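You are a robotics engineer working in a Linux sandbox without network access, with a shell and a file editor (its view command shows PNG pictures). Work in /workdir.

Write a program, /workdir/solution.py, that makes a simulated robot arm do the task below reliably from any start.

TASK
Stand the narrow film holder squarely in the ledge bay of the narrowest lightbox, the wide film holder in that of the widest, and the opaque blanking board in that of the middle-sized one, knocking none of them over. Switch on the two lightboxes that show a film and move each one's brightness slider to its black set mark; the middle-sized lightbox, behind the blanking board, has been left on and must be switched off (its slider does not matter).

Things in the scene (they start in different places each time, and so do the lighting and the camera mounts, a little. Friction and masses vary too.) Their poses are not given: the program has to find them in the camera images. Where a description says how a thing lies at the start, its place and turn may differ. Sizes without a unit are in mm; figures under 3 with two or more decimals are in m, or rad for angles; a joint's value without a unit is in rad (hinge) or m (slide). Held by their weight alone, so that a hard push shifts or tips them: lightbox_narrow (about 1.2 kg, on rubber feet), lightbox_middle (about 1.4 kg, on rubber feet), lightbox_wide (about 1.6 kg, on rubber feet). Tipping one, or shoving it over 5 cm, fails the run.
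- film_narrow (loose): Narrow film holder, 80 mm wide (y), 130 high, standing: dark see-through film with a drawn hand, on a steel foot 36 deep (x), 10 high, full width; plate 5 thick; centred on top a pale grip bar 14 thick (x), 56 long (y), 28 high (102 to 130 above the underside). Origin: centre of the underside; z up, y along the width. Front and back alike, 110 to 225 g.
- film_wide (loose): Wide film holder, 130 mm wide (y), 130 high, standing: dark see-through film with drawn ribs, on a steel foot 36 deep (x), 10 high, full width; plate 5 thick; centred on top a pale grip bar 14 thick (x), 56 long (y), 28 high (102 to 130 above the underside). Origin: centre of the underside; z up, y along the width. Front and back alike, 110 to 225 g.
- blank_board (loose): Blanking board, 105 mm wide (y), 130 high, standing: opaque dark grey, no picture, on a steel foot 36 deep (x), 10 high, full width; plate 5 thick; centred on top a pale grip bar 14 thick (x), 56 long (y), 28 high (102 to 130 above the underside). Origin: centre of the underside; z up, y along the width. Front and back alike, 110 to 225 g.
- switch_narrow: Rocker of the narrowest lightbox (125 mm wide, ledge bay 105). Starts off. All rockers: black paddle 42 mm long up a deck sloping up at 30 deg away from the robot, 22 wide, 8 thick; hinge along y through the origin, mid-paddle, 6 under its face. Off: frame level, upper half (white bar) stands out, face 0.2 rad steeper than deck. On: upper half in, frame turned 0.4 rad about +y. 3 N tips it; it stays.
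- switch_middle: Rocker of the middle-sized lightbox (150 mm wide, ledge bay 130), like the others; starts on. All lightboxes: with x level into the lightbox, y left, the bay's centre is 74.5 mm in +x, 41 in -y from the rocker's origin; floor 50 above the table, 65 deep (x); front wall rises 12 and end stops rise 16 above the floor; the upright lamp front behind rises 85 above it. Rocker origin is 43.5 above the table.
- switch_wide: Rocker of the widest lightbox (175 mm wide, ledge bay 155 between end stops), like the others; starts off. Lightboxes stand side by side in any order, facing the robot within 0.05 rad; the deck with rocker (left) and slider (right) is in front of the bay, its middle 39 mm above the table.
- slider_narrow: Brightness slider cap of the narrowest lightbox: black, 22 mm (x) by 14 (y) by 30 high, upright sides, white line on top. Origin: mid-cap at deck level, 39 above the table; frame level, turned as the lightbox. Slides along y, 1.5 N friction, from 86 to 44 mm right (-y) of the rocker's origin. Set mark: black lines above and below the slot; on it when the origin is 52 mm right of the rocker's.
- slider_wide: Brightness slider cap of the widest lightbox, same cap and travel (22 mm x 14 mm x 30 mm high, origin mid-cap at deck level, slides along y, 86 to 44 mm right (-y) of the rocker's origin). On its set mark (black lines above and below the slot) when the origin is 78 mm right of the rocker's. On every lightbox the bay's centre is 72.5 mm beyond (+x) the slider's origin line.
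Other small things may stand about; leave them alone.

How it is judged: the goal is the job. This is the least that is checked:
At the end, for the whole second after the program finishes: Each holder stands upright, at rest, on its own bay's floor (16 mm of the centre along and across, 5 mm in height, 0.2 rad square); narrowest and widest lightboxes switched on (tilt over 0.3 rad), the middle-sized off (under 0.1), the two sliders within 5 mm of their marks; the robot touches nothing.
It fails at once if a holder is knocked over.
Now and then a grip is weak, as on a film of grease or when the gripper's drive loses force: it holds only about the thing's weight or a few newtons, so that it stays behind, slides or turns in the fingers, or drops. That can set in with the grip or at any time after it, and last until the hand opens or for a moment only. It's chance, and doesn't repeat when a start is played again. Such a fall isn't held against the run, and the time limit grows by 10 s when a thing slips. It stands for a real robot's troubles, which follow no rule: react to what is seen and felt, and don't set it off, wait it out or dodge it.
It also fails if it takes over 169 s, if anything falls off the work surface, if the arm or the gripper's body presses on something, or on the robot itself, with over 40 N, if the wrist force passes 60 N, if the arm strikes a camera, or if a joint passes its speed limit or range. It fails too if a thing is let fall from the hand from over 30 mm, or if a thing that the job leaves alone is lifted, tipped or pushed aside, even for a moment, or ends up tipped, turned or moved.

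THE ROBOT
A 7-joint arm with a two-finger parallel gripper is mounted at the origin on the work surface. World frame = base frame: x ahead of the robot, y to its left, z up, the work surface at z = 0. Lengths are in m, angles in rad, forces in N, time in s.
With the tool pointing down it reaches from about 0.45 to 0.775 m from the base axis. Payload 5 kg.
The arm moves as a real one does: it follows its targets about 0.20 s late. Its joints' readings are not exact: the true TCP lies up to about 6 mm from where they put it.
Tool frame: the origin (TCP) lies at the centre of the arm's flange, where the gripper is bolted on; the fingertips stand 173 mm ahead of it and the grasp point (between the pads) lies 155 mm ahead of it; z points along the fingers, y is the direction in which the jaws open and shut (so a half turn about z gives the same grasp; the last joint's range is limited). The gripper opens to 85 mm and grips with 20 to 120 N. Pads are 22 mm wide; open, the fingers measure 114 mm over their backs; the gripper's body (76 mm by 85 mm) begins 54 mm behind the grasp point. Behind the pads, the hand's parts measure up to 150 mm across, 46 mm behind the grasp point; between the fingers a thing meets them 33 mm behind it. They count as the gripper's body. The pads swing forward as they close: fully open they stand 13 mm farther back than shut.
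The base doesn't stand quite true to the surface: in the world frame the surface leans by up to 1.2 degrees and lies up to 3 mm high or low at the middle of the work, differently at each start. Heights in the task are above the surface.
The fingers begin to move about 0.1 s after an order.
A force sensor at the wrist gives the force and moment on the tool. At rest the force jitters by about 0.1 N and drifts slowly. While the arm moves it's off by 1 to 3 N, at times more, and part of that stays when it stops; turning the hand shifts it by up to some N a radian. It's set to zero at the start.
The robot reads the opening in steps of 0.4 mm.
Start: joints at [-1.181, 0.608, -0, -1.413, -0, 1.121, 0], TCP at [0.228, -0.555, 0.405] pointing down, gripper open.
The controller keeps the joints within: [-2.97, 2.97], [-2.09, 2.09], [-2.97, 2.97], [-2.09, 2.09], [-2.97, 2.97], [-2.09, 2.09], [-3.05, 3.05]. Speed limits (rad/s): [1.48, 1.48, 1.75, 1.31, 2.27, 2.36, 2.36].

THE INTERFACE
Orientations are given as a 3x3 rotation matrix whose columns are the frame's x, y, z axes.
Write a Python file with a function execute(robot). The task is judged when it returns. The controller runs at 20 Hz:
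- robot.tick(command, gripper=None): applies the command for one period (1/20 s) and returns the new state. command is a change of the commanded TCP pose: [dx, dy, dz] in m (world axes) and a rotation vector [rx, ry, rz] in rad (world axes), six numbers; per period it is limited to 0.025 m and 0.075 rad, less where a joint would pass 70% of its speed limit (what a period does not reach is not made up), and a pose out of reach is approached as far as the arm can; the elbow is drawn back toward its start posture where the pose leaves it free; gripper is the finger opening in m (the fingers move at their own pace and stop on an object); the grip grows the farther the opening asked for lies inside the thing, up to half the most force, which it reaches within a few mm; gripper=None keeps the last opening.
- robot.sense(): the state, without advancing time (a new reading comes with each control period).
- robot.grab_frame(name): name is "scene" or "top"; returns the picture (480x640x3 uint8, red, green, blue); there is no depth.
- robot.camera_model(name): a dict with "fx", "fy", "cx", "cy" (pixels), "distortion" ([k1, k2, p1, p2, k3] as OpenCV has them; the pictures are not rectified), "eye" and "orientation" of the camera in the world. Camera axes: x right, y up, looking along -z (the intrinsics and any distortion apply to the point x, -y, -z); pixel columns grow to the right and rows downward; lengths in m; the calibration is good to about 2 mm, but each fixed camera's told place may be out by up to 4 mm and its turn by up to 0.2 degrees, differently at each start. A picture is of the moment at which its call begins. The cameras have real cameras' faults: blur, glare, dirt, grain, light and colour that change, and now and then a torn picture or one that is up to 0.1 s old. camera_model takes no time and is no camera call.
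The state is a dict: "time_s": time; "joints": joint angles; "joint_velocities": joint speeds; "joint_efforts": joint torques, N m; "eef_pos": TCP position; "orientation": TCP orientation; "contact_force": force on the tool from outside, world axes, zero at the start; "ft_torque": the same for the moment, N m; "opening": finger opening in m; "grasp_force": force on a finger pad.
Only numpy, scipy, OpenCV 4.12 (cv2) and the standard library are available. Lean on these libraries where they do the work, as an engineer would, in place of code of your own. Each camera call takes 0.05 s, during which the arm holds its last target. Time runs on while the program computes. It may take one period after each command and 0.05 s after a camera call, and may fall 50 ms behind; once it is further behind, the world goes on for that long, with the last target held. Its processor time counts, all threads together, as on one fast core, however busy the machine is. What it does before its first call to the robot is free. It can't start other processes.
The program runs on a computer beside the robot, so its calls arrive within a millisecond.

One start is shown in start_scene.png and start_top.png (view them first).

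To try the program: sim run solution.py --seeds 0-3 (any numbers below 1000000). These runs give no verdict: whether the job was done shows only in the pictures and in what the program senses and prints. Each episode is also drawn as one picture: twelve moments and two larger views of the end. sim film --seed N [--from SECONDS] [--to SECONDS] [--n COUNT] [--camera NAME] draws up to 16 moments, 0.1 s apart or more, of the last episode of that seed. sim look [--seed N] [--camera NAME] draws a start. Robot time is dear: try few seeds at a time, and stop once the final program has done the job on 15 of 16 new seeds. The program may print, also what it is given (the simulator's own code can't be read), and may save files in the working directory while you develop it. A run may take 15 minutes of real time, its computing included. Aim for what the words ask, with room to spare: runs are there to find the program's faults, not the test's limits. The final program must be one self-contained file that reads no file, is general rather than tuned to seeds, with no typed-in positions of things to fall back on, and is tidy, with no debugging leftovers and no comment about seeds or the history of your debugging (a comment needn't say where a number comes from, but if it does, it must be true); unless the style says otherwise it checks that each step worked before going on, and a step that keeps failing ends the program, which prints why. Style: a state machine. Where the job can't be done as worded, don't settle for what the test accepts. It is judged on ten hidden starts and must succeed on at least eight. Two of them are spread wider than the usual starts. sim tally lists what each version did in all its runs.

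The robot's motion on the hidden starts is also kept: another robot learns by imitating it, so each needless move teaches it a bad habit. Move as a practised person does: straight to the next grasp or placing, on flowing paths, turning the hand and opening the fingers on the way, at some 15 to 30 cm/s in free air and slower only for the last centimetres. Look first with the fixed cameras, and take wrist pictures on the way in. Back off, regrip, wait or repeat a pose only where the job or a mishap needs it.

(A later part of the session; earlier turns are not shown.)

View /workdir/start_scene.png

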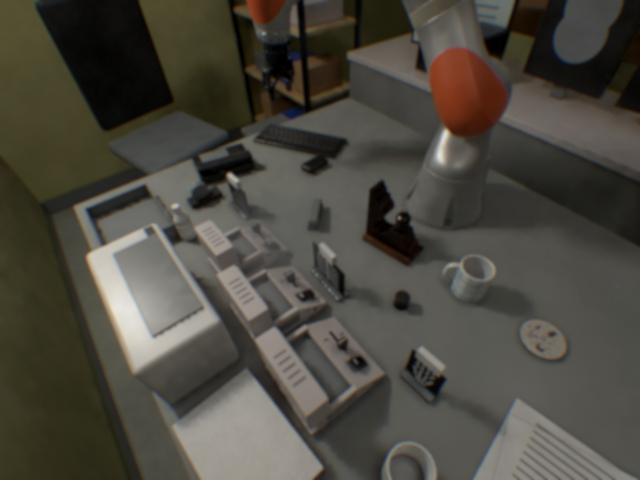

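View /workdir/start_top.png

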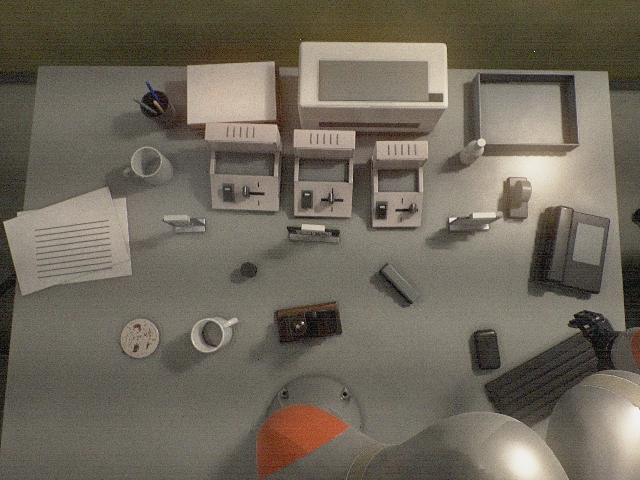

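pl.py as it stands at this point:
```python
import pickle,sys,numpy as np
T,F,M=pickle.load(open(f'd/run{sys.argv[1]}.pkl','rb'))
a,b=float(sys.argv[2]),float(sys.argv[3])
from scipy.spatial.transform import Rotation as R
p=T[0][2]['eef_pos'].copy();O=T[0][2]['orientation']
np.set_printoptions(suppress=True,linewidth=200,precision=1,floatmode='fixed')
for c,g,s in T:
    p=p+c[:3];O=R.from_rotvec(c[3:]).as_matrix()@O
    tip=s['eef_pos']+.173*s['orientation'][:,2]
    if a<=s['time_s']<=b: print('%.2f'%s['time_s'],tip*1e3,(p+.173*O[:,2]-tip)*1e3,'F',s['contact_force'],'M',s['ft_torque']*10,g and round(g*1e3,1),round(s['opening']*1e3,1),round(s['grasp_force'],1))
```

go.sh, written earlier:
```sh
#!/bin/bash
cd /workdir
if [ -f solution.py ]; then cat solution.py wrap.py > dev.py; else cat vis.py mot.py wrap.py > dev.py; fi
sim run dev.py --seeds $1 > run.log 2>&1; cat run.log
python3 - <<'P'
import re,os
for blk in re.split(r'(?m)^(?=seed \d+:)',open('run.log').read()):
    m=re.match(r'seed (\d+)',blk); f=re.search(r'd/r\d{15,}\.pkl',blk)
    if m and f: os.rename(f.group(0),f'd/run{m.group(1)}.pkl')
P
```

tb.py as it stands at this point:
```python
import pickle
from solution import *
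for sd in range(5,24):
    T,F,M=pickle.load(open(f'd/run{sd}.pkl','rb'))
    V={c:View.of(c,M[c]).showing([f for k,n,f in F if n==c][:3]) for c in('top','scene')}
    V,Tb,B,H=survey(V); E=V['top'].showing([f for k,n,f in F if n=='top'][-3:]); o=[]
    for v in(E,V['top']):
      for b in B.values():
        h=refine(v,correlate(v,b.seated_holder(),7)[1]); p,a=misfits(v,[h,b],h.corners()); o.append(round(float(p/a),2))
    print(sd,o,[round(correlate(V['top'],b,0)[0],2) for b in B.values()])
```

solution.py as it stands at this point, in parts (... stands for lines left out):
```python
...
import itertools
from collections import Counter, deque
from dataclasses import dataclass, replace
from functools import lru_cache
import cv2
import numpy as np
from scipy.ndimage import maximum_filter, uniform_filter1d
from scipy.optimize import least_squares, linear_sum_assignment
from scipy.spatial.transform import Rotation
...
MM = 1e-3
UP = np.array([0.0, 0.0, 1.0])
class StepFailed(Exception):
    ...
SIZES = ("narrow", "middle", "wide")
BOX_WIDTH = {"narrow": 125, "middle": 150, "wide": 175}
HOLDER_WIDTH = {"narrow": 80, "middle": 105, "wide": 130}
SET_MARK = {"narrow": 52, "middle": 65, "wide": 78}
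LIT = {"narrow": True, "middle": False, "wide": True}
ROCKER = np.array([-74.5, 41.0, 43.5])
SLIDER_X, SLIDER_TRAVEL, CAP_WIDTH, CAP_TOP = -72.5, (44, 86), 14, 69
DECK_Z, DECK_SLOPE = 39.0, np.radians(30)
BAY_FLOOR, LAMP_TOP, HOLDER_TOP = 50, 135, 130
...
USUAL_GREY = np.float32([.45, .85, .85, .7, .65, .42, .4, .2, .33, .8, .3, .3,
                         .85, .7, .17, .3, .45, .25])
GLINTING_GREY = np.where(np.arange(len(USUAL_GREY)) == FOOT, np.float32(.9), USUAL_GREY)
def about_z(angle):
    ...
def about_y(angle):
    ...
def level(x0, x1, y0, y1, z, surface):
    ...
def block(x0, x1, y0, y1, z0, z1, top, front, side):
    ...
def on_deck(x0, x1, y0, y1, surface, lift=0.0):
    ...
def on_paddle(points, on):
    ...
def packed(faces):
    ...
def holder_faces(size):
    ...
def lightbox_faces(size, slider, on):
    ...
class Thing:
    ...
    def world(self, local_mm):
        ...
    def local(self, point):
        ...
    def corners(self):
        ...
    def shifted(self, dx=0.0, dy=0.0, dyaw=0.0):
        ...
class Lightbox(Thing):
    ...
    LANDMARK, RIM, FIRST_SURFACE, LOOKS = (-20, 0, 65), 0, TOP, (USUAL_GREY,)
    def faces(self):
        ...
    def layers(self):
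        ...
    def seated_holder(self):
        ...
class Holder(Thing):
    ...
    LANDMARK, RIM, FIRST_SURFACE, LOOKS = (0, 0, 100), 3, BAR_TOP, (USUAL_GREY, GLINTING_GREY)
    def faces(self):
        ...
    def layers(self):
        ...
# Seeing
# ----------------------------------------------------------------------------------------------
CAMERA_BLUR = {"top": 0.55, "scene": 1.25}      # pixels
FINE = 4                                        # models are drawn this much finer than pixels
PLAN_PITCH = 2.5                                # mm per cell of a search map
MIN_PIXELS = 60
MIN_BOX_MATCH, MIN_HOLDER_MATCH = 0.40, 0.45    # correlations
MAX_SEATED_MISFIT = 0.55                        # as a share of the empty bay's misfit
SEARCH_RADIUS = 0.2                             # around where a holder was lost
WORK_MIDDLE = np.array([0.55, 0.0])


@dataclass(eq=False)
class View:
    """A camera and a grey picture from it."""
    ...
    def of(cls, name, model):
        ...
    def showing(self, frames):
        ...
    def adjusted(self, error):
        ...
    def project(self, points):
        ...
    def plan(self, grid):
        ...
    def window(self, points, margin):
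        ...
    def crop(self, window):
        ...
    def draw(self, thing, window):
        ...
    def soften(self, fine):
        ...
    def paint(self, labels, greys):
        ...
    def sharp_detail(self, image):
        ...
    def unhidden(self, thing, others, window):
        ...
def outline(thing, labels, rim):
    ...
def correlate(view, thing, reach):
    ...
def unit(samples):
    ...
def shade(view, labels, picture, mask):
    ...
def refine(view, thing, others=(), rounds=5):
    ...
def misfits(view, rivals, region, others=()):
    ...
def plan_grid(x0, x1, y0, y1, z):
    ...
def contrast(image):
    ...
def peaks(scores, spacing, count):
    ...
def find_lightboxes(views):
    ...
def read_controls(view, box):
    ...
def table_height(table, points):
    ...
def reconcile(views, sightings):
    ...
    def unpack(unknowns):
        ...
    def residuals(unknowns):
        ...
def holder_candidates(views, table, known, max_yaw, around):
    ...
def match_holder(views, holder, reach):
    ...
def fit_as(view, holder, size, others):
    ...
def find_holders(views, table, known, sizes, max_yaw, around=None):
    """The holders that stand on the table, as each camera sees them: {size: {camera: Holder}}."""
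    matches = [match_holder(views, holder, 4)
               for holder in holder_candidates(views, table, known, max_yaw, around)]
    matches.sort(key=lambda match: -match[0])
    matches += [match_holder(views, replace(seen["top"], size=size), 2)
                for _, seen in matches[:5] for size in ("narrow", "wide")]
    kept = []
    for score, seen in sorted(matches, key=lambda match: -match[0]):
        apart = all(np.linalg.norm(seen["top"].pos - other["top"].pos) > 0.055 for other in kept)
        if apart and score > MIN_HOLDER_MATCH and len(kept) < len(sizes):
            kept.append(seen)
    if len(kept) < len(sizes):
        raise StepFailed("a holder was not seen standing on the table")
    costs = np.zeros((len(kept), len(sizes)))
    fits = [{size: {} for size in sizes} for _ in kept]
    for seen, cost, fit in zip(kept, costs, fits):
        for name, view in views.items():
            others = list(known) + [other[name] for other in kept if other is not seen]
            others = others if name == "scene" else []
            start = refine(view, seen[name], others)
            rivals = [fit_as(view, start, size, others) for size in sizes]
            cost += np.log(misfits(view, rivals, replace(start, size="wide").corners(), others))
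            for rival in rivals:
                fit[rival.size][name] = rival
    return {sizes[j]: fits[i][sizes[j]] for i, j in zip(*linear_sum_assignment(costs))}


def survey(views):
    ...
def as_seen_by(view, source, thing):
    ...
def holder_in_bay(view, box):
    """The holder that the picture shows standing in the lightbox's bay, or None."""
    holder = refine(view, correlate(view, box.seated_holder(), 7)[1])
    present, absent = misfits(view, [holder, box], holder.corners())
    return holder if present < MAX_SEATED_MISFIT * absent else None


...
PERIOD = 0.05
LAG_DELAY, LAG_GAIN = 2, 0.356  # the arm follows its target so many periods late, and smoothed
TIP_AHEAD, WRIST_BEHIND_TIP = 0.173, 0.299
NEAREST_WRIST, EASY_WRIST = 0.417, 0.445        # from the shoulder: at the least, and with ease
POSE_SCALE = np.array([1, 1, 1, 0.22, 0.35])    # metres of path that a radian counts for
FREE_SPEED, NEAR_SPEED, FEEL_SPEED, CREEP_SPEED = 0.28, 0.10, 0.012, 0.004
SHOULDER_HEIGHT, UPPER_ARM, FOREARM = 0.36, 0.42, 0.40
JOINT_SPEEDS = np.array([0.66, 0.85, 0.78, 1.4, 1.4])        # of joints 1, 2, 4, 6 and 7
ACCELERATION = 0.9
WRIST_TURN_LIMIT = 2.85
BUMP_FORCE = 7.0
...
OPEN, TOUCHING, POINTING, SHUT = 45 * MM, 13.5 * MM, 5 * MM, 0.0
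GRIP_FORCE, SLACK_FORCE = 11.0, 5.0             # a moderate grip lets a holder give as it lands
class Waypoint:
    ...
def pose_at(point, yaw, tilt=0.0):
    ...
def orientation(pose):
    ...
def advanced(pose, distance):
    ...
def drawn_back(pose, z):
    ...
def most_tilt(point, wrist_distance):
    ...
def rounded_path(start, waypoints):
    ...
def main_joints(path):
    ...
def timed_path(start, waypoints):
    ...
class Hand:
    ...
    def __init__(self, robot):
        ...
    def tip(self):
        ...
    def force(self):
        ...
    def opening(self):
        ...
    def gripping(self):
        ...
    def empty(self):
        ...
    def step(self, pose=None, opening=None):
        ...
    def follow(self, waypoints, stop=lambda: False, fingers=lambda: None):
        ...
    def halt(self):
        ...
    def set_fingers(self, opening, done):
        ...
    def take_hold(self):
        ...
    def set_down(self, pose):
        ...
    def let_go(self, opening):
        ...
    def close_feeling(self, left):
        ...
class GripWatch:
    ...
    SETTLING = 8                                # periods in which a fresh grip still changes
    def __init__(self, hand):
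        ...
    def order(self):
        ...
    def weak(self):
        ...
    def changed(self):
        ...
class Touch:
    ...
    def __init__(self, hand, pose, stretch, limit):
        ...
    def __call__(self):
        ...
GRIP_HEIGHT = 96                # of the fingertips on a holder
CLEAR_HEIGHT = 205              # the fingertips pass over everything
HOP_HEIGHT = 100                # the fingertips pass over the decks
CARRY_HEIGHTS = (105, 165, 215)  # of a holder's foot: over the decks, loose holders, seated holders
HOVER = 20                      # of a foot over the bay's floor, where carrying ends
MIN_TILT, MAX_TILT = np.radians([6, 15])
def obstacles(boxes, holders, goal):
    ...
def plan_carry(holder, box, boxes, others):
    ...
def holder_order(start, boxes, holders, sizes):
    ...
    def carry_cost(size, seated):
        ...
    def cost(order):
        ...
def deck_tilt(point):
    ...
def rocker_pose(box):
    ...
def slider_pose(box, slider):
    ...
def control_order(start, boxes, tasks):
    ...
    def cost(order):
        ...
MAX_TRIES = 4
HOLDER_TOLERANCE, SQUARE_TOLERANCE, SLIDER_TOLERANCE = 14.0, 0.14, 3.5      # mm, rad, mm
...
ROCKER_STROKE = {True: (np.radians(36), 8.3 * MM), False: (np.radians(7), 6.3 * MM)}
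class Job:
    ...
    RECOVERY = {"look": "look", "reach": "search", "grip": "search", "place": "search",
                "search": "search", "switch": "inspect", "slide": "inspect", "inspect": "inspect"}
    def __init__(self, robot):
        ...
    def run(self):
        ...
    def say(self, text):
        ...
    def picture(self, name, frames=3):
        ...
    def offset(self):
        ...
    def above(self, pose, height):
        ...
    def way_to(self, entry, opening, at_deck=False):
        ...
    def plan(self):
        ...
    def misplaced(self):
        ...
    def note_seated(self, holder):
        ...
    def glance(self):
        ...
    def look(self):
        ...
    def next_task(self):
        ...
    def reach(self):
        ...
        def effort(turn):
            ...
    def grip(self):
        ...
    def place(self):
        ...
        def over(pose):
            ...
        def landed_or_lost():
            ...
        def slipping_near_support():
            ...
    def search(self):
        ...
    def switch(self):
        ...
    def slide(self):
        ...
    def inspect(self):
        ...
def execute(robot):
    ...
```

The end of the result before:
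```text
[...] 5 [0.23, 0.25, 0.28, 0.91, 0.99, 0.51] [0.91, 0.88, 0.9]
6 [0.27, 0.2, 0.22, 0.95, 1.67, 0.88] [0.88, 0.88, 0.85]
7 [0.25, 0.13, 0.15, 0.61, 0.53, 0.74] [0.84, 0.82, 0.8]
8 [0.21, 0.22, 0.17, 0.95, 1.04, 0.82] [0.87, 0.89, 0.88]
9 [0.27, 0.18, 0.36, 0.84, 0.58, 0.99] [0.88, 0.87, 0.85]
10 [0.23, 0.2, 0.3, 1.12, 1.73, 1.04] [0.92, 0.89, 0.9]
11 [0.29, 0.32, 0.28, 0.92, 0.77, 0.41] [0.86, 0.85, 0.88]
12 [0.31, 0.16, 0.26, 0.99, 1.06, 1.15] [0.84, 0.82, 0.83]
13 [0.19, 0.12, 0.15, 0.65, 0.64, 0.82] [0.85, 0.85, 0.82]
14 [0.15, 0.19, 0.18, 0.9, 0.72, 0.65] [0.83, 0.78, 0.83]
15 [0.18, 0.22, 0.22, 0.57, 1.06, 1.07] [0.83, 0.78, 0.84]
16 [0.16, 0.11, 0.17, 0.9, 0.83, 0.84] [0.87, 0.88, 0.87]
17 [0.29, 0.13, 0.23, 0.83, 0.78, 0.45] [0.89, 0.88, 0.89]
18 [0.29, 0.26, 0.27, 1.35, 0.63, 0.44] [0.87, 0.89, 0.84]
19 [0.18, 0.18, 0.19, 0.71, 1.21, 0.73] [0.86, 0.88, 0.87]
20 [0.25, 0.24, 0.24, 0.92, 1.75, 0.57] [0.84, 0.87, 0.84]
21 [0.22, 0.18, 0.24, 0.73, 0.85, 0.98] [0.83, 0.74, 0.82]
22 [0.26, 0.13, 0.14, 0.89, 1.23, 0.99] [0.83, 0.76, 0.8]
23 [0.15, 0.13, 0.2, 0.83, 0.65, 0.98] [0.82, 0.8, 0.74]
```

```bash
cd /workdir; sed -i 's/o.append(round(float(p\/a),2))/o.append((round(float(p\/a),2),round(correlate(v,h,0)[0],2)))/; s/,\[round(correlate(V.*/)/' tb.py; export OMP_NUM_THREADS=1 OPENBLAS_NUM_THREADS=1; python3 tb.py; sim tally
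```

```text
5 [(0.23, 0.78), (0.25, 0.72), (0.28, 0.75), (0.91, 0.62), (0.99, 0.53), (0.51, 0.49)]
6 [(0.27, 0.74), (0.2, 0.61), (0.22, 0.7), (0.95, 0.62), (1.67, 0.6), (0.88, 0.51)]
7 [(0.25, 0.71), (0.13, 0.53), (0.15, 0.71), (0.61, 0.53), (0.53, 0.45), (0.74, 0.52)]
8 [(0.21, 0.75), (0.22, 0.64), (0.17, 0.8), (0.95, 0.66), (1.04, 0.5), (0.82, 0.56)]
9 [(0.27, 0.72), (0.18, 0.61), (0.36, 0.72), (0.84, 0.62), (0.58, 0.46), (0.99, 0.48)]
10 [(0.23, 0.77), (0.2, 0.71), (0.3, 0.71), (1.12, 0.66), (1.73, 0.52), (1.04, 0.51)]
11 [(0.29, 0.75), (0.32, 0.71), (0.28, 0.77), (0.92, 0.66), (0.77, 0.51), (0.41, 0.45)]
12 [(0.31, 0.74), (0.16, 0.6), (0.26, 0.76), (0.99, 0.43), (1.06, 0.36), (1.15, 0.6)]
13 [(0.19, 0.75), (0.12, 0.72), (0.15, 0.82), (0.65, 0.35), (0.64, 0.29), (0.82, 0.3)]
14 [(0.15, 0.73), (0.19, 0.59), (0.18, 0.73), (0.9, 0.48), (0.72, 0.46), (0.65, 0.44)]
15 [(0.18, 0.75), (0.22, 0.59), (0.22, 0.72), (0.57, 0.48), (1.06, 0.54), (1.07, 0.55)]
16 [(0.16, 0.77), (0.11, 0.75), (0.17, 0.78), (0.9, 0.43), (0.83, 0.43), (0.84, 0.42)]
17 [(0.29, 0.76), (0.13, 0.66), (0.23, 0.76), (0.83, 0.58), (0.78, 0.45), (0.45, 0.48)]
18 [(0.29, 0.71), (0.26, 0.68), (0.27, 0.73), (1.35, 0.67), (0.63, 0.5), (0.44, 0.52)]
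19 [(0.18, 0.76), (0.18, 0.71), (0.19, 0.77), (0.71, 0.41), (1.21, 0.56), (0.73, 0.4)]
20 [(0.25, 0.79), (0.24, 0.62), (0.24, 0.78), (0.92, 0.57), (1.75, 0.54), (0.57, 0.55)]
21 [(0.22, 0.73), (0.18, 0.5), (0.24, 0.7), (0.73, 0.53), (0.85, 0.42), (0.98, 0.39)]
22 [(0.26, 0.7), (0.13, 0.59), (0.14, 0.75), (0.89, 0.49), (1.23, 0.52), (0.99, 0.5)]
23 [(0.15, 0.71), (0.13, 0.57), (0.2, 0.76), (0.83, 0.54), (0.65, 0.38), (0.98, 0.39)]
version 1, probe.py: 14 runs, on seeds 0-13; peak wrist force 0 N, highest fall 0 mm, largest shift of a thing to be left alone 0 mm
version 2, dev.py: 1 runs, on seeds 1; peak wrist force 66 N, highest fall 0 mm, largest shift of a thing to be left alone 0 mm
version 3, dev.py: 1 runs, on seeds 1; peak wrist force 30 N, highest fall 0 mm, largest shift of a thing to be left alone 0 mm
version 4, dev.py: 4 runs, on seeds 2-5; peak wrist force 60 N, highest fall 0 mm, largest shift of a thing to be left alone 0 mm
version 5, dev.py: 4 runs, on seeds 5-8; peak wrist force 37 N, highest fall 0 mm, largest shift of a thing to be left alone 0 mm
version 6, dev.py: 8 runs, on seeds 9-16; peak wrist force 41 N, highest fall 0 mm, largest shift of a thing to be left alone 0 mm
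version 7, dev.py: 8 runs, on seeds 16-23; peak wrist force 39 N, highest fall 0 mm, largest shift of a thing to be left alone 0 mm
version 8, probe.py: 32 runs, on seeds 100-131; peak wrist force 0 N, highest fall 0 mm, largest shift of a thing to be left alone 0 mm
The program as it stands hasn't run.
```

```bash
cd /workdir; python3 - <<'E'
t=open('solution.py').read()
def rep(a,b):
    global t
    assert a in t,a
    t=t.replace(a,b)
rep('''MAX_SEATED_MISFIT = 0.55                        # as a share of the empty bay's misfit
''','''MIN_LOST_MATCH = 0.52                           # stricter: a lost holder may not be standing
MIN_SEATED_EVIDENCE = 0.2                       # correlation less the share of misfit left over
''')
rep('''    return holder if present < MAX_SEATED_MISFIT * absent else None''','''    evidence = correlate(view, holder, 0)[0] - present / absent
    return holder if evidence > MIN_SEATED_EVIDENCE else None''')
rep('''    kept = []
''','''    kept, least = [], MIN_HOLDER_MATCH if around is None else MIN_LOST_MATCH
''')
rep('score > MIN_HOLDER_MATCH and','score > least and')
open('solution.py','w').write(t)
E
cp wrap.py wrap0.py; cat >> wrap.py <<'E'

_tick=_Log.tick
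def _inj(s,c,gripper=None):
    d=s.__dict__; d.setdefault('n',0); d.setdefault('held',False); d.setdefault('left',0); d.setdefault('done',set())
    st=s.r.sense(); z=st['eef_pos'][2]-.173
    h=st['grasp_force']>10 and 12e-3<st['opening']<15e-3
    if h and not s.held and s.left==0: s.n+=1; s.z0=z
    s.held=h
    plan={1:(0.0,14.8e-3,8), 3:(0.008,18e-3,9)}
    if h and s.n in plan and s.n not in s.done and z-s.z0>plan[s.n][0]+.0005:
        s.done.add(s.n); s.left=plan[s.n][2]; s.op=plan[s.n][1]; print('INJECT',s.n,st['time_s'])
    if gripper is not None: s.last=gripper
    if s.left>0:
        s.left-=1; gripper=s.op if s.left else s.last
    return _tick(s,c,gripper)
_Log.tick=_inj
E
./go.sh 20-21; cp wrap.py wrap_inj.py; cp wrap0.py wrap.py
```

```text
seed 20: ran (55.9 s, 2.05 s of it while the program computed)
  peaks (forces smoothed over 0.04 s; joint_speed as a share of its limit): {'wrist_N': 25.86, 'joint_speed': 0.63}
  printed:
      0.0 s  reach narrow
    INJECT 1 4.0167
      4.4 s  the holder may have slid in the fingers: setting it down gently
      4.9 s  place failed: the grip gave way
      6.9 s  reach wide
     12.4 s  reach narrow
    INJECT 3 16.025
     16.4 s  the holder may have slid in the fingers: setting it down gently
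     17.0 s  place failed: the grip gave way
     19.0 s  reach narrow
     26.8 s  reach middle
     34.1 s  switch middle
     38.2 s  switch wide
     41.8 s  slide wide
     45.4 s  slide narrow
     50.1 s  switch narrow
     54.3 s  narrow: on, slider at 52.0 mm, holder off centre by -2.6 and 1.9 mm, turned -0.00 rad
     54.3 s  middle: off, slider at 82.5 mm, holder off centre by 2.1 and 0.1 mm, turned 0.01 rad
     54.3 s  wide: on, slider at 78.5 mm, holder off centre by -1.8 and 1.7 mm, turned 0.01 rad
     54.3 s  the job is done
    d/r1799222606067169939.pkl
seed 21: ran (58.04 s, 1.94 s of it while the program computed)
  peaks (forces smoothed over 0.04 s; joint_speed as a share of its limit): {'wrist_N': 18.77, 'joint_speed': 0.59}
  printed:
      0.0 s  reach middle
    INJECT 1 4.1583
      4.5 s  the holder may have slid in the fingers: setting it down gently
      5.0 s  place failed: the grip gave way
      7.5 s  reach wide
     13.4 s  reach middle
    INJECT 3 16.7833
     17.1 s  the holder may have slid in the fingers: setting it down gently
     17.7 s  place failed: the grip gave way
     20.0 s  reach narrow
     28.3 s  reach middle
     36.2 s  switch middle
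     41.0 s  switch wide
     44.7 s  slide wide
     48.4 s  switch narrow
     51.3 s  slide narrow
     56.5 s  narrow: on, slider at 52.0 mm, holder off centre by 2.0 and 4.2 mm, turned 0.00 rad
     56.5 s  middle: off, slider at 53.0 mm, holder off centre by -2.1 and -2.0 mm, turned 0.00 rad
     56.5 s  wide: on, slider at 77.5 mm, holder off centre by 1.2 and 1.9 mm, turned 0.00 rad
     56.5 s  the job is done
    d/r1799222612900600620.pkl
seed 20 drawn, picture: /workdir/pics/film_74_20.png
seed 21 drawn, picture: /workdir/pics/film_74_21.png
2 run
```

View /workdir/pics/film_74_21.png

```bash
cd /workdir; python3 pl.py 21 16.6 18; cat solution.py | sed -n '/^# Moving/,$p'; awk 'length>100' solution.py | wc -l
```

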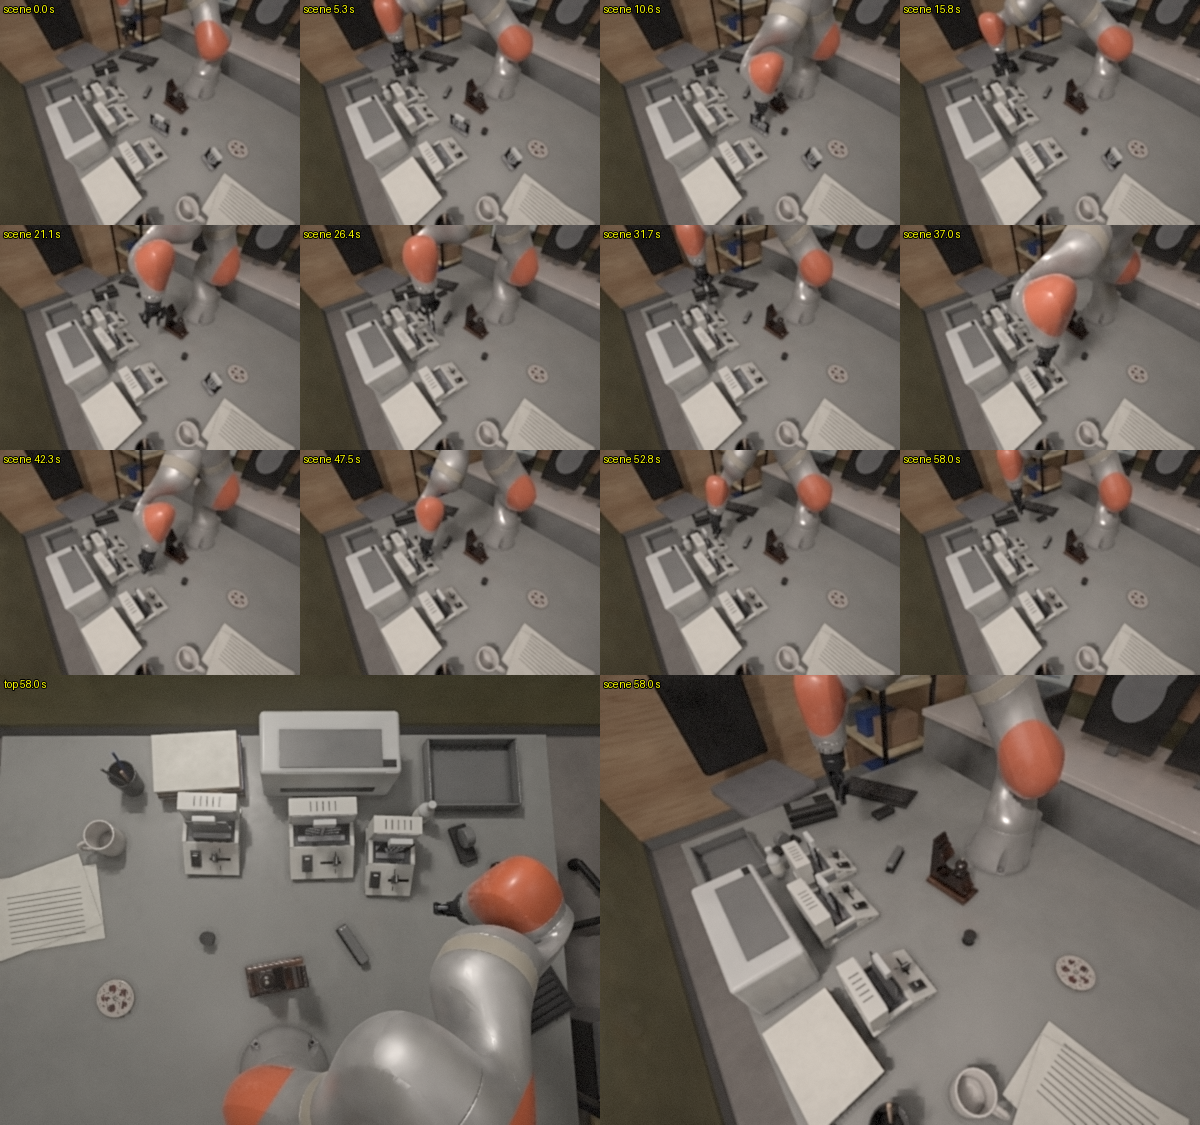

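```text
16.63 [ 517.0 -442.0   99.2] [ 0.1 -0.1  9.5] F [ 0.3 -0.7 -2.4] M [ 0.2 -0.1 -0.2] None 13.7 15.3
16.68 [ 516.9 -442.0  100.7] [ 0.1 -0.1 15.8] F [ 0.3 -0.8 -3.0] M [ 0.2 -0.1 -0.3] None 13.7 15.3
16.73 [ 516.9 -442.0  103.7] [ 0.2 -0.1 23.0] F [-0.1 -0.9 -3.0] M [ 0.2  0.1 -0.1] None 13.7 15.3
16.78 [ 516.9 -442.0  108.3] [ 0.2 -0.1 30.7] F [ 0.0 -1.0 -3.4] M [ 0.2  0.0 -0.0] None 13.7 15.3
16.83 [ 516.9 -442.0  114.9] [ 0.1 -0.1 37.9] F [-0.4 -0.0 -3.4] M [ 0.2  0.1 -0.1] 18.0 13.7 15.3
16.88 [ 517.0 -442.0  123.4] [ 0.1 -0.0 41.4] F [-0.5 -1.1 -2.8] M [ 0.2  0.0 -0.2] 18.0 13.7 15.3
16.93 [ 517.2 -442.2  133.5] [-0.0  1.2 41.1] F [ 0.3 -1.5 -0.1] M [-0.1 -0.0 -0.2] 18.0 17.9 0.0
16.98 [ 517.3 -442.2  144.3] [-0.0  3.9 38.4] F [ 0.9 -1.7  0.5] M [-0.1  0.1 -0.3] 18.0 17.9 0.0
17.03 [ 517.4 -441.7  154.8] [ 0.1  7.8 34.7] F [ 1.1 -1.1  1.3] M [-0.3  0.0 -0.2] 18.0 17.9 0.0
17.08 [ 517.5 -440.4  164.6] [ 0.4 12.7 30.3] F [-0.0 -1.4  1.4] M [-0.5  0.1 -0.3] 18.0 17.9 0.0
17.13 [ 517.6 -438.1  173.3] [ 0.7 18.0 25.7] F [ 1.1 -1.6  1.4] M [-0.6 -0.0 -0.4] 18.0 17.9 0.0
17.18 [ 517.8 -434.4  180.9] [ 0.5 13.1 18.1] F [ 1.7 -1.5  1.7] M [-0.1  0.1 -0.3] 18.0 17.9 0.0
17.23 [ 518.1 -430.3  187.1] [-0.0  5.7 11.9] F [0.5 0.7 2.6] M [ 0.8 -0.1 -0.3] 0.0 17.9 0.0
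17.28 [ 518.4 -427.5  191.5] [-0.6 -1.9  6.7] F [0.5 1.0 1.4] M [ 1.1  0.0 -0.3] None 17.9 0.0
17.33 [ 518.3 -426.6  194.2] [-0.8 -7.4  2.2] F [0.3 0.4 0.8] M [ 1.0  0.1 -0.2] None 12.2 0.0
17.38 [ 518.2 -427.5  195.7] [ -0.9 -10.3  -2.4] F [-0.1  0.3  0.5] M [ 0.6  0.0 -0.1] None 4.6 0.0
17.43 [ 518.1 -429.6  195.9] [0.2 2.1 1.2] F [ 0.2 -1.0  0.5] M [ 0.1 -0.2 -0.2] None 0.4 0.0
17.48 [ 517.8 -431.1  195.7] [0.4 3.6 1.5] F [ 0.1 -2.4 -0.6] M [-0.9  0.2 -0.1] 45.0 0.0 0.0
17.53 [ 517.8 -430.6  195.9] [0.4 3.1 1.3] F [ 0.4 -1.1 -0.1] M [ 0.0  0.2 -0.3] 45.0 0.0 0.0
17.58 [ 518.0 -429.8  196.3] [0.3 2.2 0.9] F [ 0.4 -0.3 -0.0] M [ 0.2  0.0 -0.0] 45.0 6.1 0.0
17.63 [ 518.1 -429.0  196.6] [0.2 1.5 0.6] F [ 0.2 -0.3  0.2] M [ 0.1 -0.0 -0.2] 45.0 13.3 0.0
17.68 [ 518.1 -428.5  196.8] [0.1 1.0 0.4] F [ 0.3 -0.5  0.1] M [ 0.3 -0.1 -0.1] 45.0 20.9 0.0
17.73 [ 518.2 -428.1  197.0] [0.1 0.6 0.2] F [ 0.5 -0.5  0.2] M [ 0.2 -0.0 -0.2] 45.0 28.1 0.0
17.78 [ 518.2 -427.9  197.0] [0.0 0.6 1.3] F [ 0.1 -0.6  0.1] M [ 0.3  0.0 -0.2] None 35.7 0.0
17.83 [ 518.1 -427.7  197.2] [-0.1  2.3  3.7] F [ 0.1 -0.7 -0.2] M [ 0.3 -0.1 -0.3] None 43.3 0.0
17.88 [ 518.2 -427.4  197.7] [-0.5  6.5  5.6] F [ 0.2 -1.0 -0.4] M [-0.2 -0.0 -0.2] None 44.8 0.0
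17.93 [ 518.0 -426.4  198.8] [-1.0 12.8  6.3] F [ 0.2 -2.0 -0.5] M [-0.5  0.1 -0.4] None 44.8 0.0
17.98 [ 517.8 -424.2  200.2] [-1.6 20.2  6.1] F [ 0.9 -2.3 -0.0] M [-0.6 -0.2 -0.3] None 44.8 0.0
# Moving. A pose is the fingertips' x, y, z, the hand's yaw, and its forward tilt.
# ----------------------------------------------------------------------------------------------
PERIOD = 0.05
LAG_DELAY, LAG_GAIN = 2, 0.356  # the arm follows its target so many periods late, and smoothed
TIP_AHEAD, WRIST_BEHIND_TIP = 0.173, 0.299
NEAREST_WRIST, EASY_WRIST = 0.417, 0.445        # from the shoulder: at the least, and with ease
POSE_SCALE = np.array([1, 1, 1, 0.22, 0.35])    # metres of path that a radian counts for
FREE_SPEED, NEAR_SPEED, FEEL_SPEED, CREEP_SPEED = 0.28, 0.10, 0.012, 0.004
SHOULDER_HEIGHT, UPPER_ARM, FOREARM = 0.36, 0.42, 0.40
JOINT_SPEEDS = np.array([0.66, 0.85, 0.78, 1.4, 1.4])        # of joints 1, 2, 4, 6 and 7
ACCELERATION = 0.9
WRIST_TURN_LIMIT = 2.85
BUMP_FORCE = 7.0
# Finger openings. Grip bars and slider caps are both 14 mm thick.
OPEN, TOUCHING, POINTING, SHUT = 45 * MM, 13.5 * MM, 5 * MM, 0.0
GRIP_FORCE, SLACK_FORCE = 11.0, 5.0             # a moderate grip lets a holder give as it lands


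@dataclass
class Waypoint:
    """A pose, the speed and finger opening on the way to it, and how widely to round it."""
    pose: np.ndarray
    speed: float = FREE_SPEED
    rounding: tuple = (0.0, 0.0)                # path length before and after
    opening: float = None


def pose_at(point, yaw, tilt=0.0):
    return np.array([*point, yaw, tilt])


def orientation(pose):
    return about_y(-pose[4]) @ about_z(pose[3]) @ np.diag([1.0, -1.0, -1.0])


def advanced(pose, distance):
    """The pose moved along the fingers."""
    return pose + pose_at(orientation(pose)[:, 2] * distance, 0.0)


def drawn_back(pose, z):
    """The pose moved back along the fingers until they are at a height."""
    return advanced(pose, (pose[2] - z) / np.cos(pose[4]))


def most_tilt(point, wrist_distance):
    """The forward tilt beyond which the wrist comes nearer to the shoulder than a distance."""
    x, y, z = point[..., 0], point[..., 1], point[..., 2] - SHOULDER_HEIGHT
    sine = ((x * x + y * y + z * z + WRIST_BEHIND_TIP ** 2 - wrist_distance ** 2)
            / (2 * WRIST_BEHIND_TIP * np.hypot(x, z)))
    return np.where(sine < 1, np.arctan2(z, x) + np.arcsin(np.minimum(sine, 1)), np.pi / 2)


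def rounded_path(start, waypoints):
    """Poses a millimetre apart along a path with rounded corners, and each one's leg."""
    corners = np.array([start] + [w.pose for w in waypoints]) * POSE_SCALE
    legs = np.diff(corners, axis=0)
    lengths = np.linalg.norm(legs, axis=1) + 1e-9
    cuts = np.array([(0.0, 0.0)] + [w.rounding for w in waypoints[:-1]] + [(0.0, 0.0)])
    share = np.maximum(lengths, cuts[:-1, 1] + cuts[1:, 0])
    t = np.linspace(0, 1, 25)[:, None]
    points, owners = [corners[:1]], [[0]]
    for i in range(1, len(waypoints)):
        enter = corners[i] - legs[i - 1] * cuts[i, 0] / share[i - 1]
        leave = corners[i] + legs[i] * cuts[i, 1] / share[i]
        points.append((1 - t) ** 2 * enter + 2 * t * (1 - t) * corners[i] + t ** 2 * leave)
        owners.append(np.where(t[:, 0] < 0.75, i - 1, i))
    points, owners = np.vstack(points + [corners[-1:]]), np.hstack(owners + [[len(legs) - 1]])
    along = np.append(0, np.cumsum(np.linalg.norm(np.diff(points, axis=0), axis=1) + 1e-9))
    even = np.linspace(0, along[-1], max(5, int(along[-1] / MM)))
    path = np.column_stack([np.interp(even, along, column) for column in points.T])
    return path / POSE_SCALE, owners[np.searchsorted(along, even).clip(max=len(owners) - 1)]


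def main_joints(path):
    """Joints 1, 2, 4, 6 and 7 along a path, roughly, with the elbow in the upright plane."""
    x, y, z, yaw, tilt = path.T
    x, z = x - WRIST_BEHIND_TIP * np.sin(tilt), z + WRIST_BEHIND_TIP * np.cos(tilt) - SHOULDER_HEIGHT
    base, out = np.arctan2(y, x), np.hypot(x, y)
    cosine = (out ** 2 + z ** 2 - UPPER_ARM ** 2 - FOREARM ** 2) / (2 * UPPER_ARM * FOREARM)
    elbow = np.arccos(cosine.clip(-1, 1))
    shoulder = np.arctan2(out, z) - np.arctan2(FOREARM * np.sin(elbow), UPPER_ARM + FOREARM * cosine)
    return np.column_stack([base, shoulder, elbow, shoulder + elbow + tilt, base - yaw])


def timed_path(start, waypoints):
    """A pose and its leg for every control period, within the speed and acceleration limits."""
    path, legs = rounded_path(start, waypoints)
    excess = np.maximum(path[:, 4] - most_tilt(path, NEAREST_WRIST), 0)
    path[:, 4] -= uniform_filter1d(excess, 21, mode="nearest")
    steps = np.diff(path * POSE_SCALE, axis=0)
    pitch = np.linalg.norm(steps, axis=1).mean() + 1e-9
    bend = uniform_filter1d(np.linalg.norm(np.diff(steps, axis=0), axis=1), 7) / pitch ** 2
    joint_time = (abs(np.gradient(main_joints(path), axis=0)) / JOINT_SPEEDS).max(axis=1)
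    square = np.minimum(np.array([w.speed for w in waypoints])[legs], pitch / (joint_time + 1e-9)) ** 2
    square = np.pad(np.minimum(square[1:-1], ACCELERATION / (abs(bend) + 1e-9)), 1)
    gain = 2 * ACCELERATION * pitch * np.arange(len(path))
    square = np.minimum.accumulate(square - gain) + gain
    square = np.minimum.accumulate((square + gain)[::-1])[::-1] - gain
    speed = np.sqrt(square.clip(0))
    times = np.append(0, np.cumsum(2 * pitch / (speed[1:] + speed[:-1])))
    ticks = np.arange(PERIOD, times[-1] + PERIOD, PERIOD)
    poses = np.column_stack([np.interp(ticks, times, column) for column in path.T])
    return zip(poses, legs[np.searchsorted(times, ticks).clip(max=len(legs) - 1)])


class Hand:
    """Moves the fingertips along flowing paths, and feels."""

    def __init__(self, robot):
        self.robot, self.state = robot, robot.sense()
        self.target = self.state["eef_pos"], self.state["orientation"]
        x_axis = self.state["orientation"][:, 0]
        self.pose = pose_at(self.tip, np.arctan2(x_axis[1], x_axis[0]))
        self.expected = np.tile(self.target[0], (LAG_DELAY + 1, 1))     # flange, then targets due

    @property
    def tip(self):
        return self.state["eef_pos"] + TIP_AHEAD * self.state["orientation"][:, 2]

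    @property
    def force(self):
        return self.state["contact_force"]

    @property
    def opening(self):
        return self.state["opening"]

    def gripping(self):
        return self.state["grasp_force"] > SLACK_FORCE and abs(self.opening - 14 * MM) < 3 * MM

    def empty(self):
        return self.opening < 9 * MM

    def step(self, pose=None, opening=None):
        self.pose = self.pose if pose is None else pose
        axes = orientation(self.pose)
        flange = self.pose[:3] - TIP_AHEAD * axes[:, 2]
        swing = Rotation.from_matrix(axes @ self.target[1].T).as_rotvec()
        before = self.state["time_s"]
        self.state = self.robot.tick([*(flange - self.target[0]), *swing], opening)
        for _ in range(round((self.state["time_s"] - before) / PERIOD)):
            advance = LAG_GAIN * (self.expected[1] - self.expected[0])
            self.expected = np.vstack([self.expected[0] + advance, self.expected[2:], flange])
        # The controller drops motion that it cannot make at once; the next period makes it up.
        dropped = self.expected[0] - self.state["eef_pos"]
        if np.linalg.norm(dropped) < 1.5 * MM + 0.1 * np.linalg.norm(flange - self.expected[0]):
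            dropped = 0.0
        self.expected -= dropped
        self.target = flange - dropped, axes

    def follow(self, waypoints, stop=lambda: False, fingers=lambda: None):
        """Run along a path until the arm has caught up. True if stop() ended it first."""
        for pose, leg in timed_path(self.pose, waypoints):
            self.step(pose, waypoints[leg].opening or fingers())
            if stop():
                return True
        for _ in range(10):
            if np.linalg.norm(self.tip - self.pose[:3]) < 1 * MM:
                break
            self.step()
            if stop():
                return True
        return False

    def halt(self):
        """Take back the part of the command that the arm has not yet followed."""
        self.step(advanced(pose_at(self.tip, *self.pose[3:]), -1.5 * MM))

    def set_fingers(self, opening, done):
        """Order an opening and wait for done(). False if it does not come."""
        for _ in range(16):
            self.step(opening=opening)
            if done():
                return True
        return False

    def take_hold(self):
        """Close on a bar or cap and tighten until it is held. False if no grip builds up."""
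        order = TOUCHING
        self.set_fingers(order, lambda: self.opening < 15 * MM)
        for _ in range(12):
            if self.state["grasp_force"] > GRIP_FORCE:
                return self.gripping()
            self.step(opening=order)
            order -= 0.1 * MM
        return self.set_fingers(SHUT, lambda: self.gripping() or self.empty()) and self.gripping()

    def set_down(self, pose):
        """Lower a thing that may have slid down in the fingers. True if it lands or is lost."""
        touch = Touch(self, pose, 40 * MM, 2.5)
        way = [Waypoint(drawn_back(pose, self.pose[2]), NEAR_SPEED, (0.02, 0.02)),
               Waypoint(drawn_back(pose, min(self.pose[2], pose[2] + 35 * MM)), NEAR_SPEED),
               Waypoint(advanced(pose, 5 * MM), FEEL_SPEED)]
        return self.follow(way, lambda: touch() or self.empty())

    def let_go(self, opening):
        if not self.set_fingers(opening, lambda: self.opening > 0.6 * opening):
            raise StepFailed("the fingers did not open")

    def close_feeling(self, left):
        """Close on a slider's cap. Returns how far left of the fingers' middle it stood."""
        before, start = self.opening, self.opening
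        rest = []
        for count in range(1, 30):
            self.step(opening=max(start - 2 * MM * count, TOUCHING))
            if count <= 2:                      # the fingers have not begun to move yet
                rest.append(self.force @ left)
            push = self.force @ left - np.mean(rest)
            if self.opening < (CAP_WIDTH + 0.5) * MM:
                break
            if abs(push) > 0.65:
                return np.sign(push) * ((before + self.opening) / 2 - CAP_WIDTH * MM) / 2
            before = self.opening
        return 0.0


class GripWatch:
    """Follows the force on the pads while a thing is carried."""
    SETTLING = 8                                # periods in which a fresh grip still changes

    def __init__(self, hand):
        self.hand, self.forces = hand, []

    def order(self):
        """Take a reading. Returns the order for the fingers: to tighten once the grip is slack."""
        self.forces.append(self.hand.state["grasp_force"])
        return SHUT if min(self.forces) < SLACK_FORCE else None

    def weak(self):
        return len(self.forces) > 3 and max(self.forces[-4:]) < SLACK_FORCE

    def changed(self):
        settled = self.forces[self.SETTLING:] or self.forces
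        return np.ptp(settled) > 1.5 or min(self.forces) < SLACK_FORCE


class Touch:
    """Watches the force against the fingertips on the last stretch before a pose."""

    def __init__(self, hand, pose, stretch, limit):
        self.hand, self.pose, self.stretch, self.limit = hand, pose, stretch, limit
        self.free = deque(maxlen=5)

    def __call__(self):
        push = -self.hand.force @ self.hand.state["orientation"][:, 2]
        if not self.free:
            self.free.append(push)
        rise = push - np.median(self.free)
        near = np.linalg.norm(self.hand.tip - self.pose[:3]) < self.stretch
        if not near and rise < BUMP_FORCE:
            self.free.append(push)
            return False
        return rise > self.limit


# ----------------------------------------------------------------------------------------------
# Planning. Heights are in mm above the table.
# ----------------------------------------------------------------------------------------------
GRIP_HEIGHT = 96                # of the fingertips on a holder
CLEAR_HEIGHT = 205              # the fingertips pass over everything
HOP_HEIGHT = 100                # the fingertips pass over the decks
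CARRY_HEIGHTS = (105, 165, 215)  # of a holder's foot: over the decks, loose holders, seated holders
HOVER = 20                      # of a foot over the bay's floor, where carrying ends
MIN_TILT, MAX_TILT = np.radians([6, 15])
< truncated lines 294-372 >
...e(box, slider):
    point = box.world((SLIDER_X + 2, ROCKER[1] - slider, DECK_Z + 17))
    return pose_at(point, box.yaw, deck_tilt(point))


def control_order(start, boxes, tasks):
    """The shortest round of rockers and sliders; the wide box's slider starts beside its rocker."""
    spots = {(kind, size): (rocker_pose(boxes[size]) if kind == "switch"
                            else slider_pose(boxes[size], boxes[size].slider))[:3]
             for kind, size in tasks}

    def cost(order):
        wide = [kind for kind, size in order if size == "wide"]
        legs = np.diff([start] + [spots[task] for task in order], axis=0)
        return np.linalg.norm(legs, axis=1).sum() + (wide == ["slide", "switch"])

    return list(min(itertools.permutations(tasks), key=cost))


# ----------------------------------------------------------------------------------------------
# The state machine
# ----------------------------------------------------------------------------------------------
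MAX_TRIES = 4
HOLDER_TOLERANCE, SQUARE_TOLERANCE, SLIDER_TOLERANCE = 14.0, 0.14, 3.5      # mm, rad, mm
# Switching on and off: the direction (forward from straight down) and length of the stroke.
ROCKER_STROKE = {True: (np.radians(36), 8.3 * MM), False: (np.radians(7), 6.3 * MM)}


class Job:
    """Each state is a method that does one step, checks it and returns the next state.

    look -> next_task -> reach -> grip -> place | switch | slide -> next_task ... -> inspect.
    A step that fails raises StepFailed and hands over to the state named for it in RECOVERY.
    """
    RECOVERY = {"look": "look", "reach": "search", "grip": "search", "place": "search",
                "search": "search", "switch": "inspect", "slide": "inspect", "inspect": "inspect"}

    def __init__(self, robot):
        self.robot, self.hand = robot, Hand(robot)
        self.views = {name: View.of(name, robot.camera_model(name)) for name in CAMERA_BLUR}
        self.table = self.boxes = self.holders = None
        self.tasks, self.size = [], None
        self.gripped_at = self.route = self.lost_at = None
        self.at_deck = False
        self.tries = Counter()
        self.released_at = {}                   # for seated holders that have not been seen yet
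        self.offsets = ([], [])                 # along x and y: arm's readings less the cameras'

    def run(self):
        state = self.look
        while state:
            step = state.__name__, self.size
            self.tries[step] += 1
            if state != self.next_task and self.tries[step] > MAX_TRIES:
                return self.say(f"stopped: step {step} has not worked in {MAX_TRIES} tries")
            try:
                state = state()
            except StepFailed as failure:
                self.say(f"{state.__name__} failed: {failure}")
                state = getattr(self, self.RECOVERY[state.__name__])

    def say(self, text):
        print(f"{self.hand.state['time_s']:5.1f} s  {text}")

    def picture(self, name, frames=3):
        return self.views[name].showing([self.robot.grab_frame(name) for _ in range(frames)])

    def offset(self):
        return pose_at([*(np.mean(seen) if seen else 0.0 for seen in self.offsets), 0.0], 0.0)

    def above(self, pose, height):
        return drawn_back(pose, table_height(self.table, pose) + height * MM)

    def way_to(self, entry, opening, at_deck=False):
        """Waypoints that leave the hand's place and come down along the fingers to a pose."""
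        here = self.hand.pose
        if at_deck and self.at_deck:
            leave, arrive = self.above(here, HOP_HEIGHT), self.above(entry, HOP_HEIGHT)
            low, high = sorted((here[1], entry[1]))
            front = min(box.pos[0] - 70 * MM for box in self.boxes.values()
                        if low - 0.12 < box.pos[1] < high + 0.12)
            leave[0], arrive[0] = min(leave[0], front), min(arrive[0], front)
            way = [Waypoint(leave, rounding=(0.028, 0.03)),
                   Waypoint(arrive, rounding=(0.03, 0.018), opening=opening)]
        else:
            leave, arrive = self.above(here, CLEAR_HEIGHT), self.above(entry, CLEAR_HEIGHT)
            way = [Waypoint(leave, rounding=(0.04, 0.05))] if leave[2] > here[2] + 0.01 else []
            middle = ((leave if way else here) + arrive) / 2
            if np.hypot(*middle[:2]) < EASY_WRIST and np.linalg.norm(arrive - here) > 0.3:
                middle[:2] *= (EASY_WRIST + 0.07) / np.hypot(*middle[:2])
                way.append(Waypoint(middle, rounding=(0.3, 0.3), opening=opening))
            way.append(Waypoint(arrive, rounding=(0.08, 0.055), opening=opening))
        self.at_deck = at_deck
        return way + [Waypoint(entry, opening=opening)]

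    def plan(self):
        """List what is left to do: first the holders, which stand in the way of the controls."""
        order = holder_order(self.hand.tip, self.boxes, self.holders, self.misplaced())
        controls = [("switch", size) for size, box in self.boxes.items() if box.on != LIT[size]]
        controls += [("slide", size) for size, box in self.boxes.items()
                     if LIT[size] and abs(box.slider - SET_MARK[size]) > SLIDER_TOLERANCE]
        start = self.boxes[order[-1]].pos if order else self.hand.tip
        self.tasks = [("reach", size) for size in order]
        self.tasks += control_order(start, self.boxes, controls)

    def misplaced(self):
        return [size for size, box in self.boxes.items()
                if self.holders[size].box is None
                or abs(box.local(self.holders[size].pos)[:2]).max() > HOLDER_TOLERANCE
                or abs(self.holders[size].yaw - box.yaw) > SQUARE_TOLERANCE]

    def note_seated(self, holder):
        """The fingers centred the holder, so it also shows where the hand really was along x."""
        self.holders[holder.size] = holder
        if holder.size in self.released_at:
            miss = (self.released_at.pop(holder.size) - holder.pos)[0]
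            if abs(miss) < 15 * MM:
                self.offsets[0].append(miss)

    def glance(self):
        """Look at a newly seated holder, if there is one that the arm does not hide."""
        eye = self.views["top"].eye[1]
        hidden = eye + (self.hand.tip[1] - eye) * np.array([1.0, 1.7])      # by hand and by wrist
        for size in self.released_at:
            if not hidden.min() - 0.2 < self.boxes[size].pos[1] < hidden.max() + 0.2:
                holder = holder_in_bay(self.picture("top", 1), self.boxes[size])
                return holder and self.note_seated(holder)

    # The states --------------------------------------------------------------------------------

    def look(self):
        views = {name: self.picture(name) for name in self.views}
        self.views, self.table, boxes, self.holders = survey(views)
        self.boxes = {size: replace(box, on=not LIT[size]) for size, box in boxes.items()}
        self.plan()
        return self.next_task

    def next_task(self):
        if not self.tasks:
            self.size = None
            return self.inspect
        kind, self.size = self.tasks.pop(0)
        self.say(f"{kind} {self.size}")
        return getattr(self, kind)

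    def reach(self):
        """Bring the open fingers around the holder's grip bar."""
        hand, holder, box = self.hand, self.holders[self.size], self.boxes[self.size]

        def effort(turn):
            wrist = max(abs(np.arctan2(t.pos[1], t.pos[0]) - t.yaw - turn) for t in (holder, box))
            return max(wrist, WRIST_TURN_LIMIT), abs(holder.yaw + turn - hand.pose[3])

        turn = min((-np.pi / 2, np.pi / 2), key=effort)
        to_hand = pose_at(UP * GRIP_HEIGHT * MM, turn) + self.offset()
        others = [other for other in self.holders.values() if other is not holder]
        _, route = plan_carry(holder, box, list(self.boxes.values()), others)
        self.route = [replace(waypoint, pose=waypoint.pose + to_hand) for waypoint in route]
        self.gripped_at = grip = pose_at(holder.pos, holder.yaw) + to_hand
        self.lost_at = holder.pos
        way = self.way_to(advanced(grip, -40 * MM), OPEN) + [Waypoint(grip, NEAR_SPEED)]
        if hand.follow(way, Touch(hand, grip, 0.0, BUMP_FORCE)):
            hand.halt()
            raise StepFailed("the fingers met something on the way to the grip bar")
        return self.grip

    def grip(self):
        hand = self.hand
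        hand.step(opening=TOUCHING)
        self.glance()
        if hand.take_hold():
            return self.place
        missed = hand.empty()
        hand.let_go(OPEN)
        if missed:
            raise StepFailed("the fingers closed on nothing")
        self.say("the grip is weak: gripping anew")
        return self.grip

    def place(self):
        """Carry the holder to its bay, lower it until it is felt to stand, and let go."""
        hand = self.hand
        floor = advanced(self.route[-1].pose, HOVER * MM)
        route = self.route + [Waypoint(advanced(floor, -8 * MM), NEAR_SPEED),
                              Waypoint(advanced(floor, 14 * MM), FEEL_SPEED)]
        touch, grip = Touch(hand, floor, 15 * MM, 4), GripWatch(hand)

        def over(pose):
            return np.linalg.norm(hand.tip[:2] - pose[:2]) < 20 * MM

        def landed_or_lost():
            return (touch() and over(floor)) or hand.empty()

        def slipping_near_support():
            return grip.changed() if over(floor) else over(self.gripped_at) and grip.weak()

        stopped = hand.follow(route, lambda: landed_or_lost() or slipping_near_support(), grip.order)
        if slipping_near_support() and not landed_or_lost():
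            self.say("the holder may have slid in the fingers: setting it down gently")
            stopped = hand.set_down(floor if over(floor) else self.gripped_at)
        hand.halt()
        standing = stopped and over(floor) and not hand.empty()
        self.lost_at = hand.tip
        hand.let_go(OPEN)
        if not standing:
            raise StepFailed("the grip gave way" if stopped else "no floor was felt in the bay")
        self.holders[self.size] = self.boxes[self.size].seated_holder()
        self.released_at[self.size] = self.lost_at
        return self.next_task

    def search(self):
        """Swing aside and find a holder that is not where it was meant to be."""
        hand, box = self.hand, self.boxes[self.size]
        bearing = np.arctan2(self.lost_at[1], self.lost_at[0])
        bearing -= np.copysign(0.75, bearing)
        lookout = pose_at(about_z(bearing) @ (0.48, 0, 0), hand.pose[3])
        hand.follow(self.way_to(self.above(lookout, CLEAR_HEIGHT), OPEN)[:-1])
        views = {name: self.picture(name) for name in self.views}
        near_bay = np.linalg.norm((self.lost_at - box.pos)[:2]) < 0.12
        holder = holder_in_bay(views["top"], box) if near_bay else None
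        if holder is None:
            known = [*self.boxes.values(), *(h for h in self.holders.values() if h.size != self.size)]
            holder = find_holders(views, self.table, known, [self.size], np.pi / 2,
                                  self.lost_at)[self.size]["top"]
        self.holders[self.size] = holder
        self.plan()
        return self.next_task

    def switch(self):
        """Find the rocker by touch, and press it through its stroke until it comes to its stop."""
        hand, box = self.hand, self.boxes[self.size]
        pressed = rocker_pose(box) + self.offset()
        way = self.way_to(advanced(pressed, -28 * MM), POINTING, at_deck=True)
        way += [Waypoint(advanced(pressed, -14 * MM), NEAR_SPEED),
                Waypoint(advanced(pressed, 5 * MM), FEEL_SPEED)]
        touch = Touch(hand, pressed, 18 * MM, 2)
        if not hand.follow(way, touch):
            raise StepFailed("the rocker was not felt")
        met, touch.limit = pose_at(hand.tip, *pressed[3:]), 15
        slant, length = ROCKER_STROKE[LIT[self.size]]
        stroke = pose_at(about_y(-slant) @ -UP * length, 0.0)
        stopped = hand.follow([Waypoint(met + 0.75 * stroke, FEEL_SPEED),
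                               Waypoint(met + 2.5 * stroke, CREEP_SPEED)], touch)
        hand.halt()
        if not stopped or np.linalg.norm(hand.tip - met[:3]) < 0.45 * length:
            raise StepFailed("the rocker was not felt to tip")
        self.boxes[self.size] = replace(box, on=LIT[self.size])
        return self.next_task

    def slide(self):
        """Take the slider's cap, feeling where it stands, and move it on from there to its mark."""
        hand, box, offset = self.hand, self.boxes[self.size], self.offset()
        around = slider_pose(box, box.slider) + offset
        way = self.way_to(advanced(around, -26 * MM), OPEN, at_deck=True)
        if hand.follow(way + [Waypoint(around, 0.035)], Touch(hand, around, 28 * MM, 4)):
            hand.halt()
            raise StepFailed("a finger came down on something")
        left = about_z(box.yaw)[:, 1]
        left[2] = left[:2] @ self.table[1:]
        miss = hand.close_feeling(left)
        held = hand.take_hold()
        if held:
            self.offsets[1].append(offset[1] + miss)
            travel = (box.slider - SET_MARK[self.size]) * MM + miss
            hand.follow([Waypoint(around + pose_at(left * travel, 0.0), NEAR_SPEED)])
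        hand.let_go(30 * MM)
        if not held:
            raise StepFailed("the fingers did not get hold of the slider's cap")
        self.boxes[self.size] = replace(box, slider=SET_MARK[self.size])
        return self.next_task

    def inspect(self):
        """Draw back beside the row, look at the whole job and take up whatever is not right."""
        hand = self.hand
        side = np.copysign(1, hand.pose[1])
        end = max(self.boxes.values(), key=lambda box: side * box.pos[1])
        lookout = pose_at(end.world((-170, side * 110, 180)), hand.pose[3])
        if np.linalg.norm(lookout - hand.pose) > 0.02:
            rise = self.above(hand.pose, 150 if self.at_deck else CLEAR_HEIGHT)
            hand.follow([Waypoint(rise, rounding=(0.05, 0.08)), Waypoint(lookout)])
        self.at_deck = False
        top = self.picture("top")
        for size, box in self.boxes.items():
            box = self.boxes[size] = read_controls(top, refine(top, box, [box.seated_holder()]))
            holder = holder_in_bay(top, box)
            if holder is None:
                self.say(f"{size}: no holder is seen in the bay")
                self.size, self.lost_at = size, box.pos
                return self.search
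            self.note_seated(holder)
            across, along, _ = box.local(holder.pos)
            self.say(f"{size}: {'on' if box.on else 'off'}, slider at {box.slider:.1f} mm, holder off "
                     f"centre by {across:.1f} and {along:.1f} mm, turned {holder.yaw - box.yaw:.2f} rad")
        self.plan()
        return self.next_task if self.tasks else self.say("the job is done")


def execute(robot):
    Job(robot).run()
13
```

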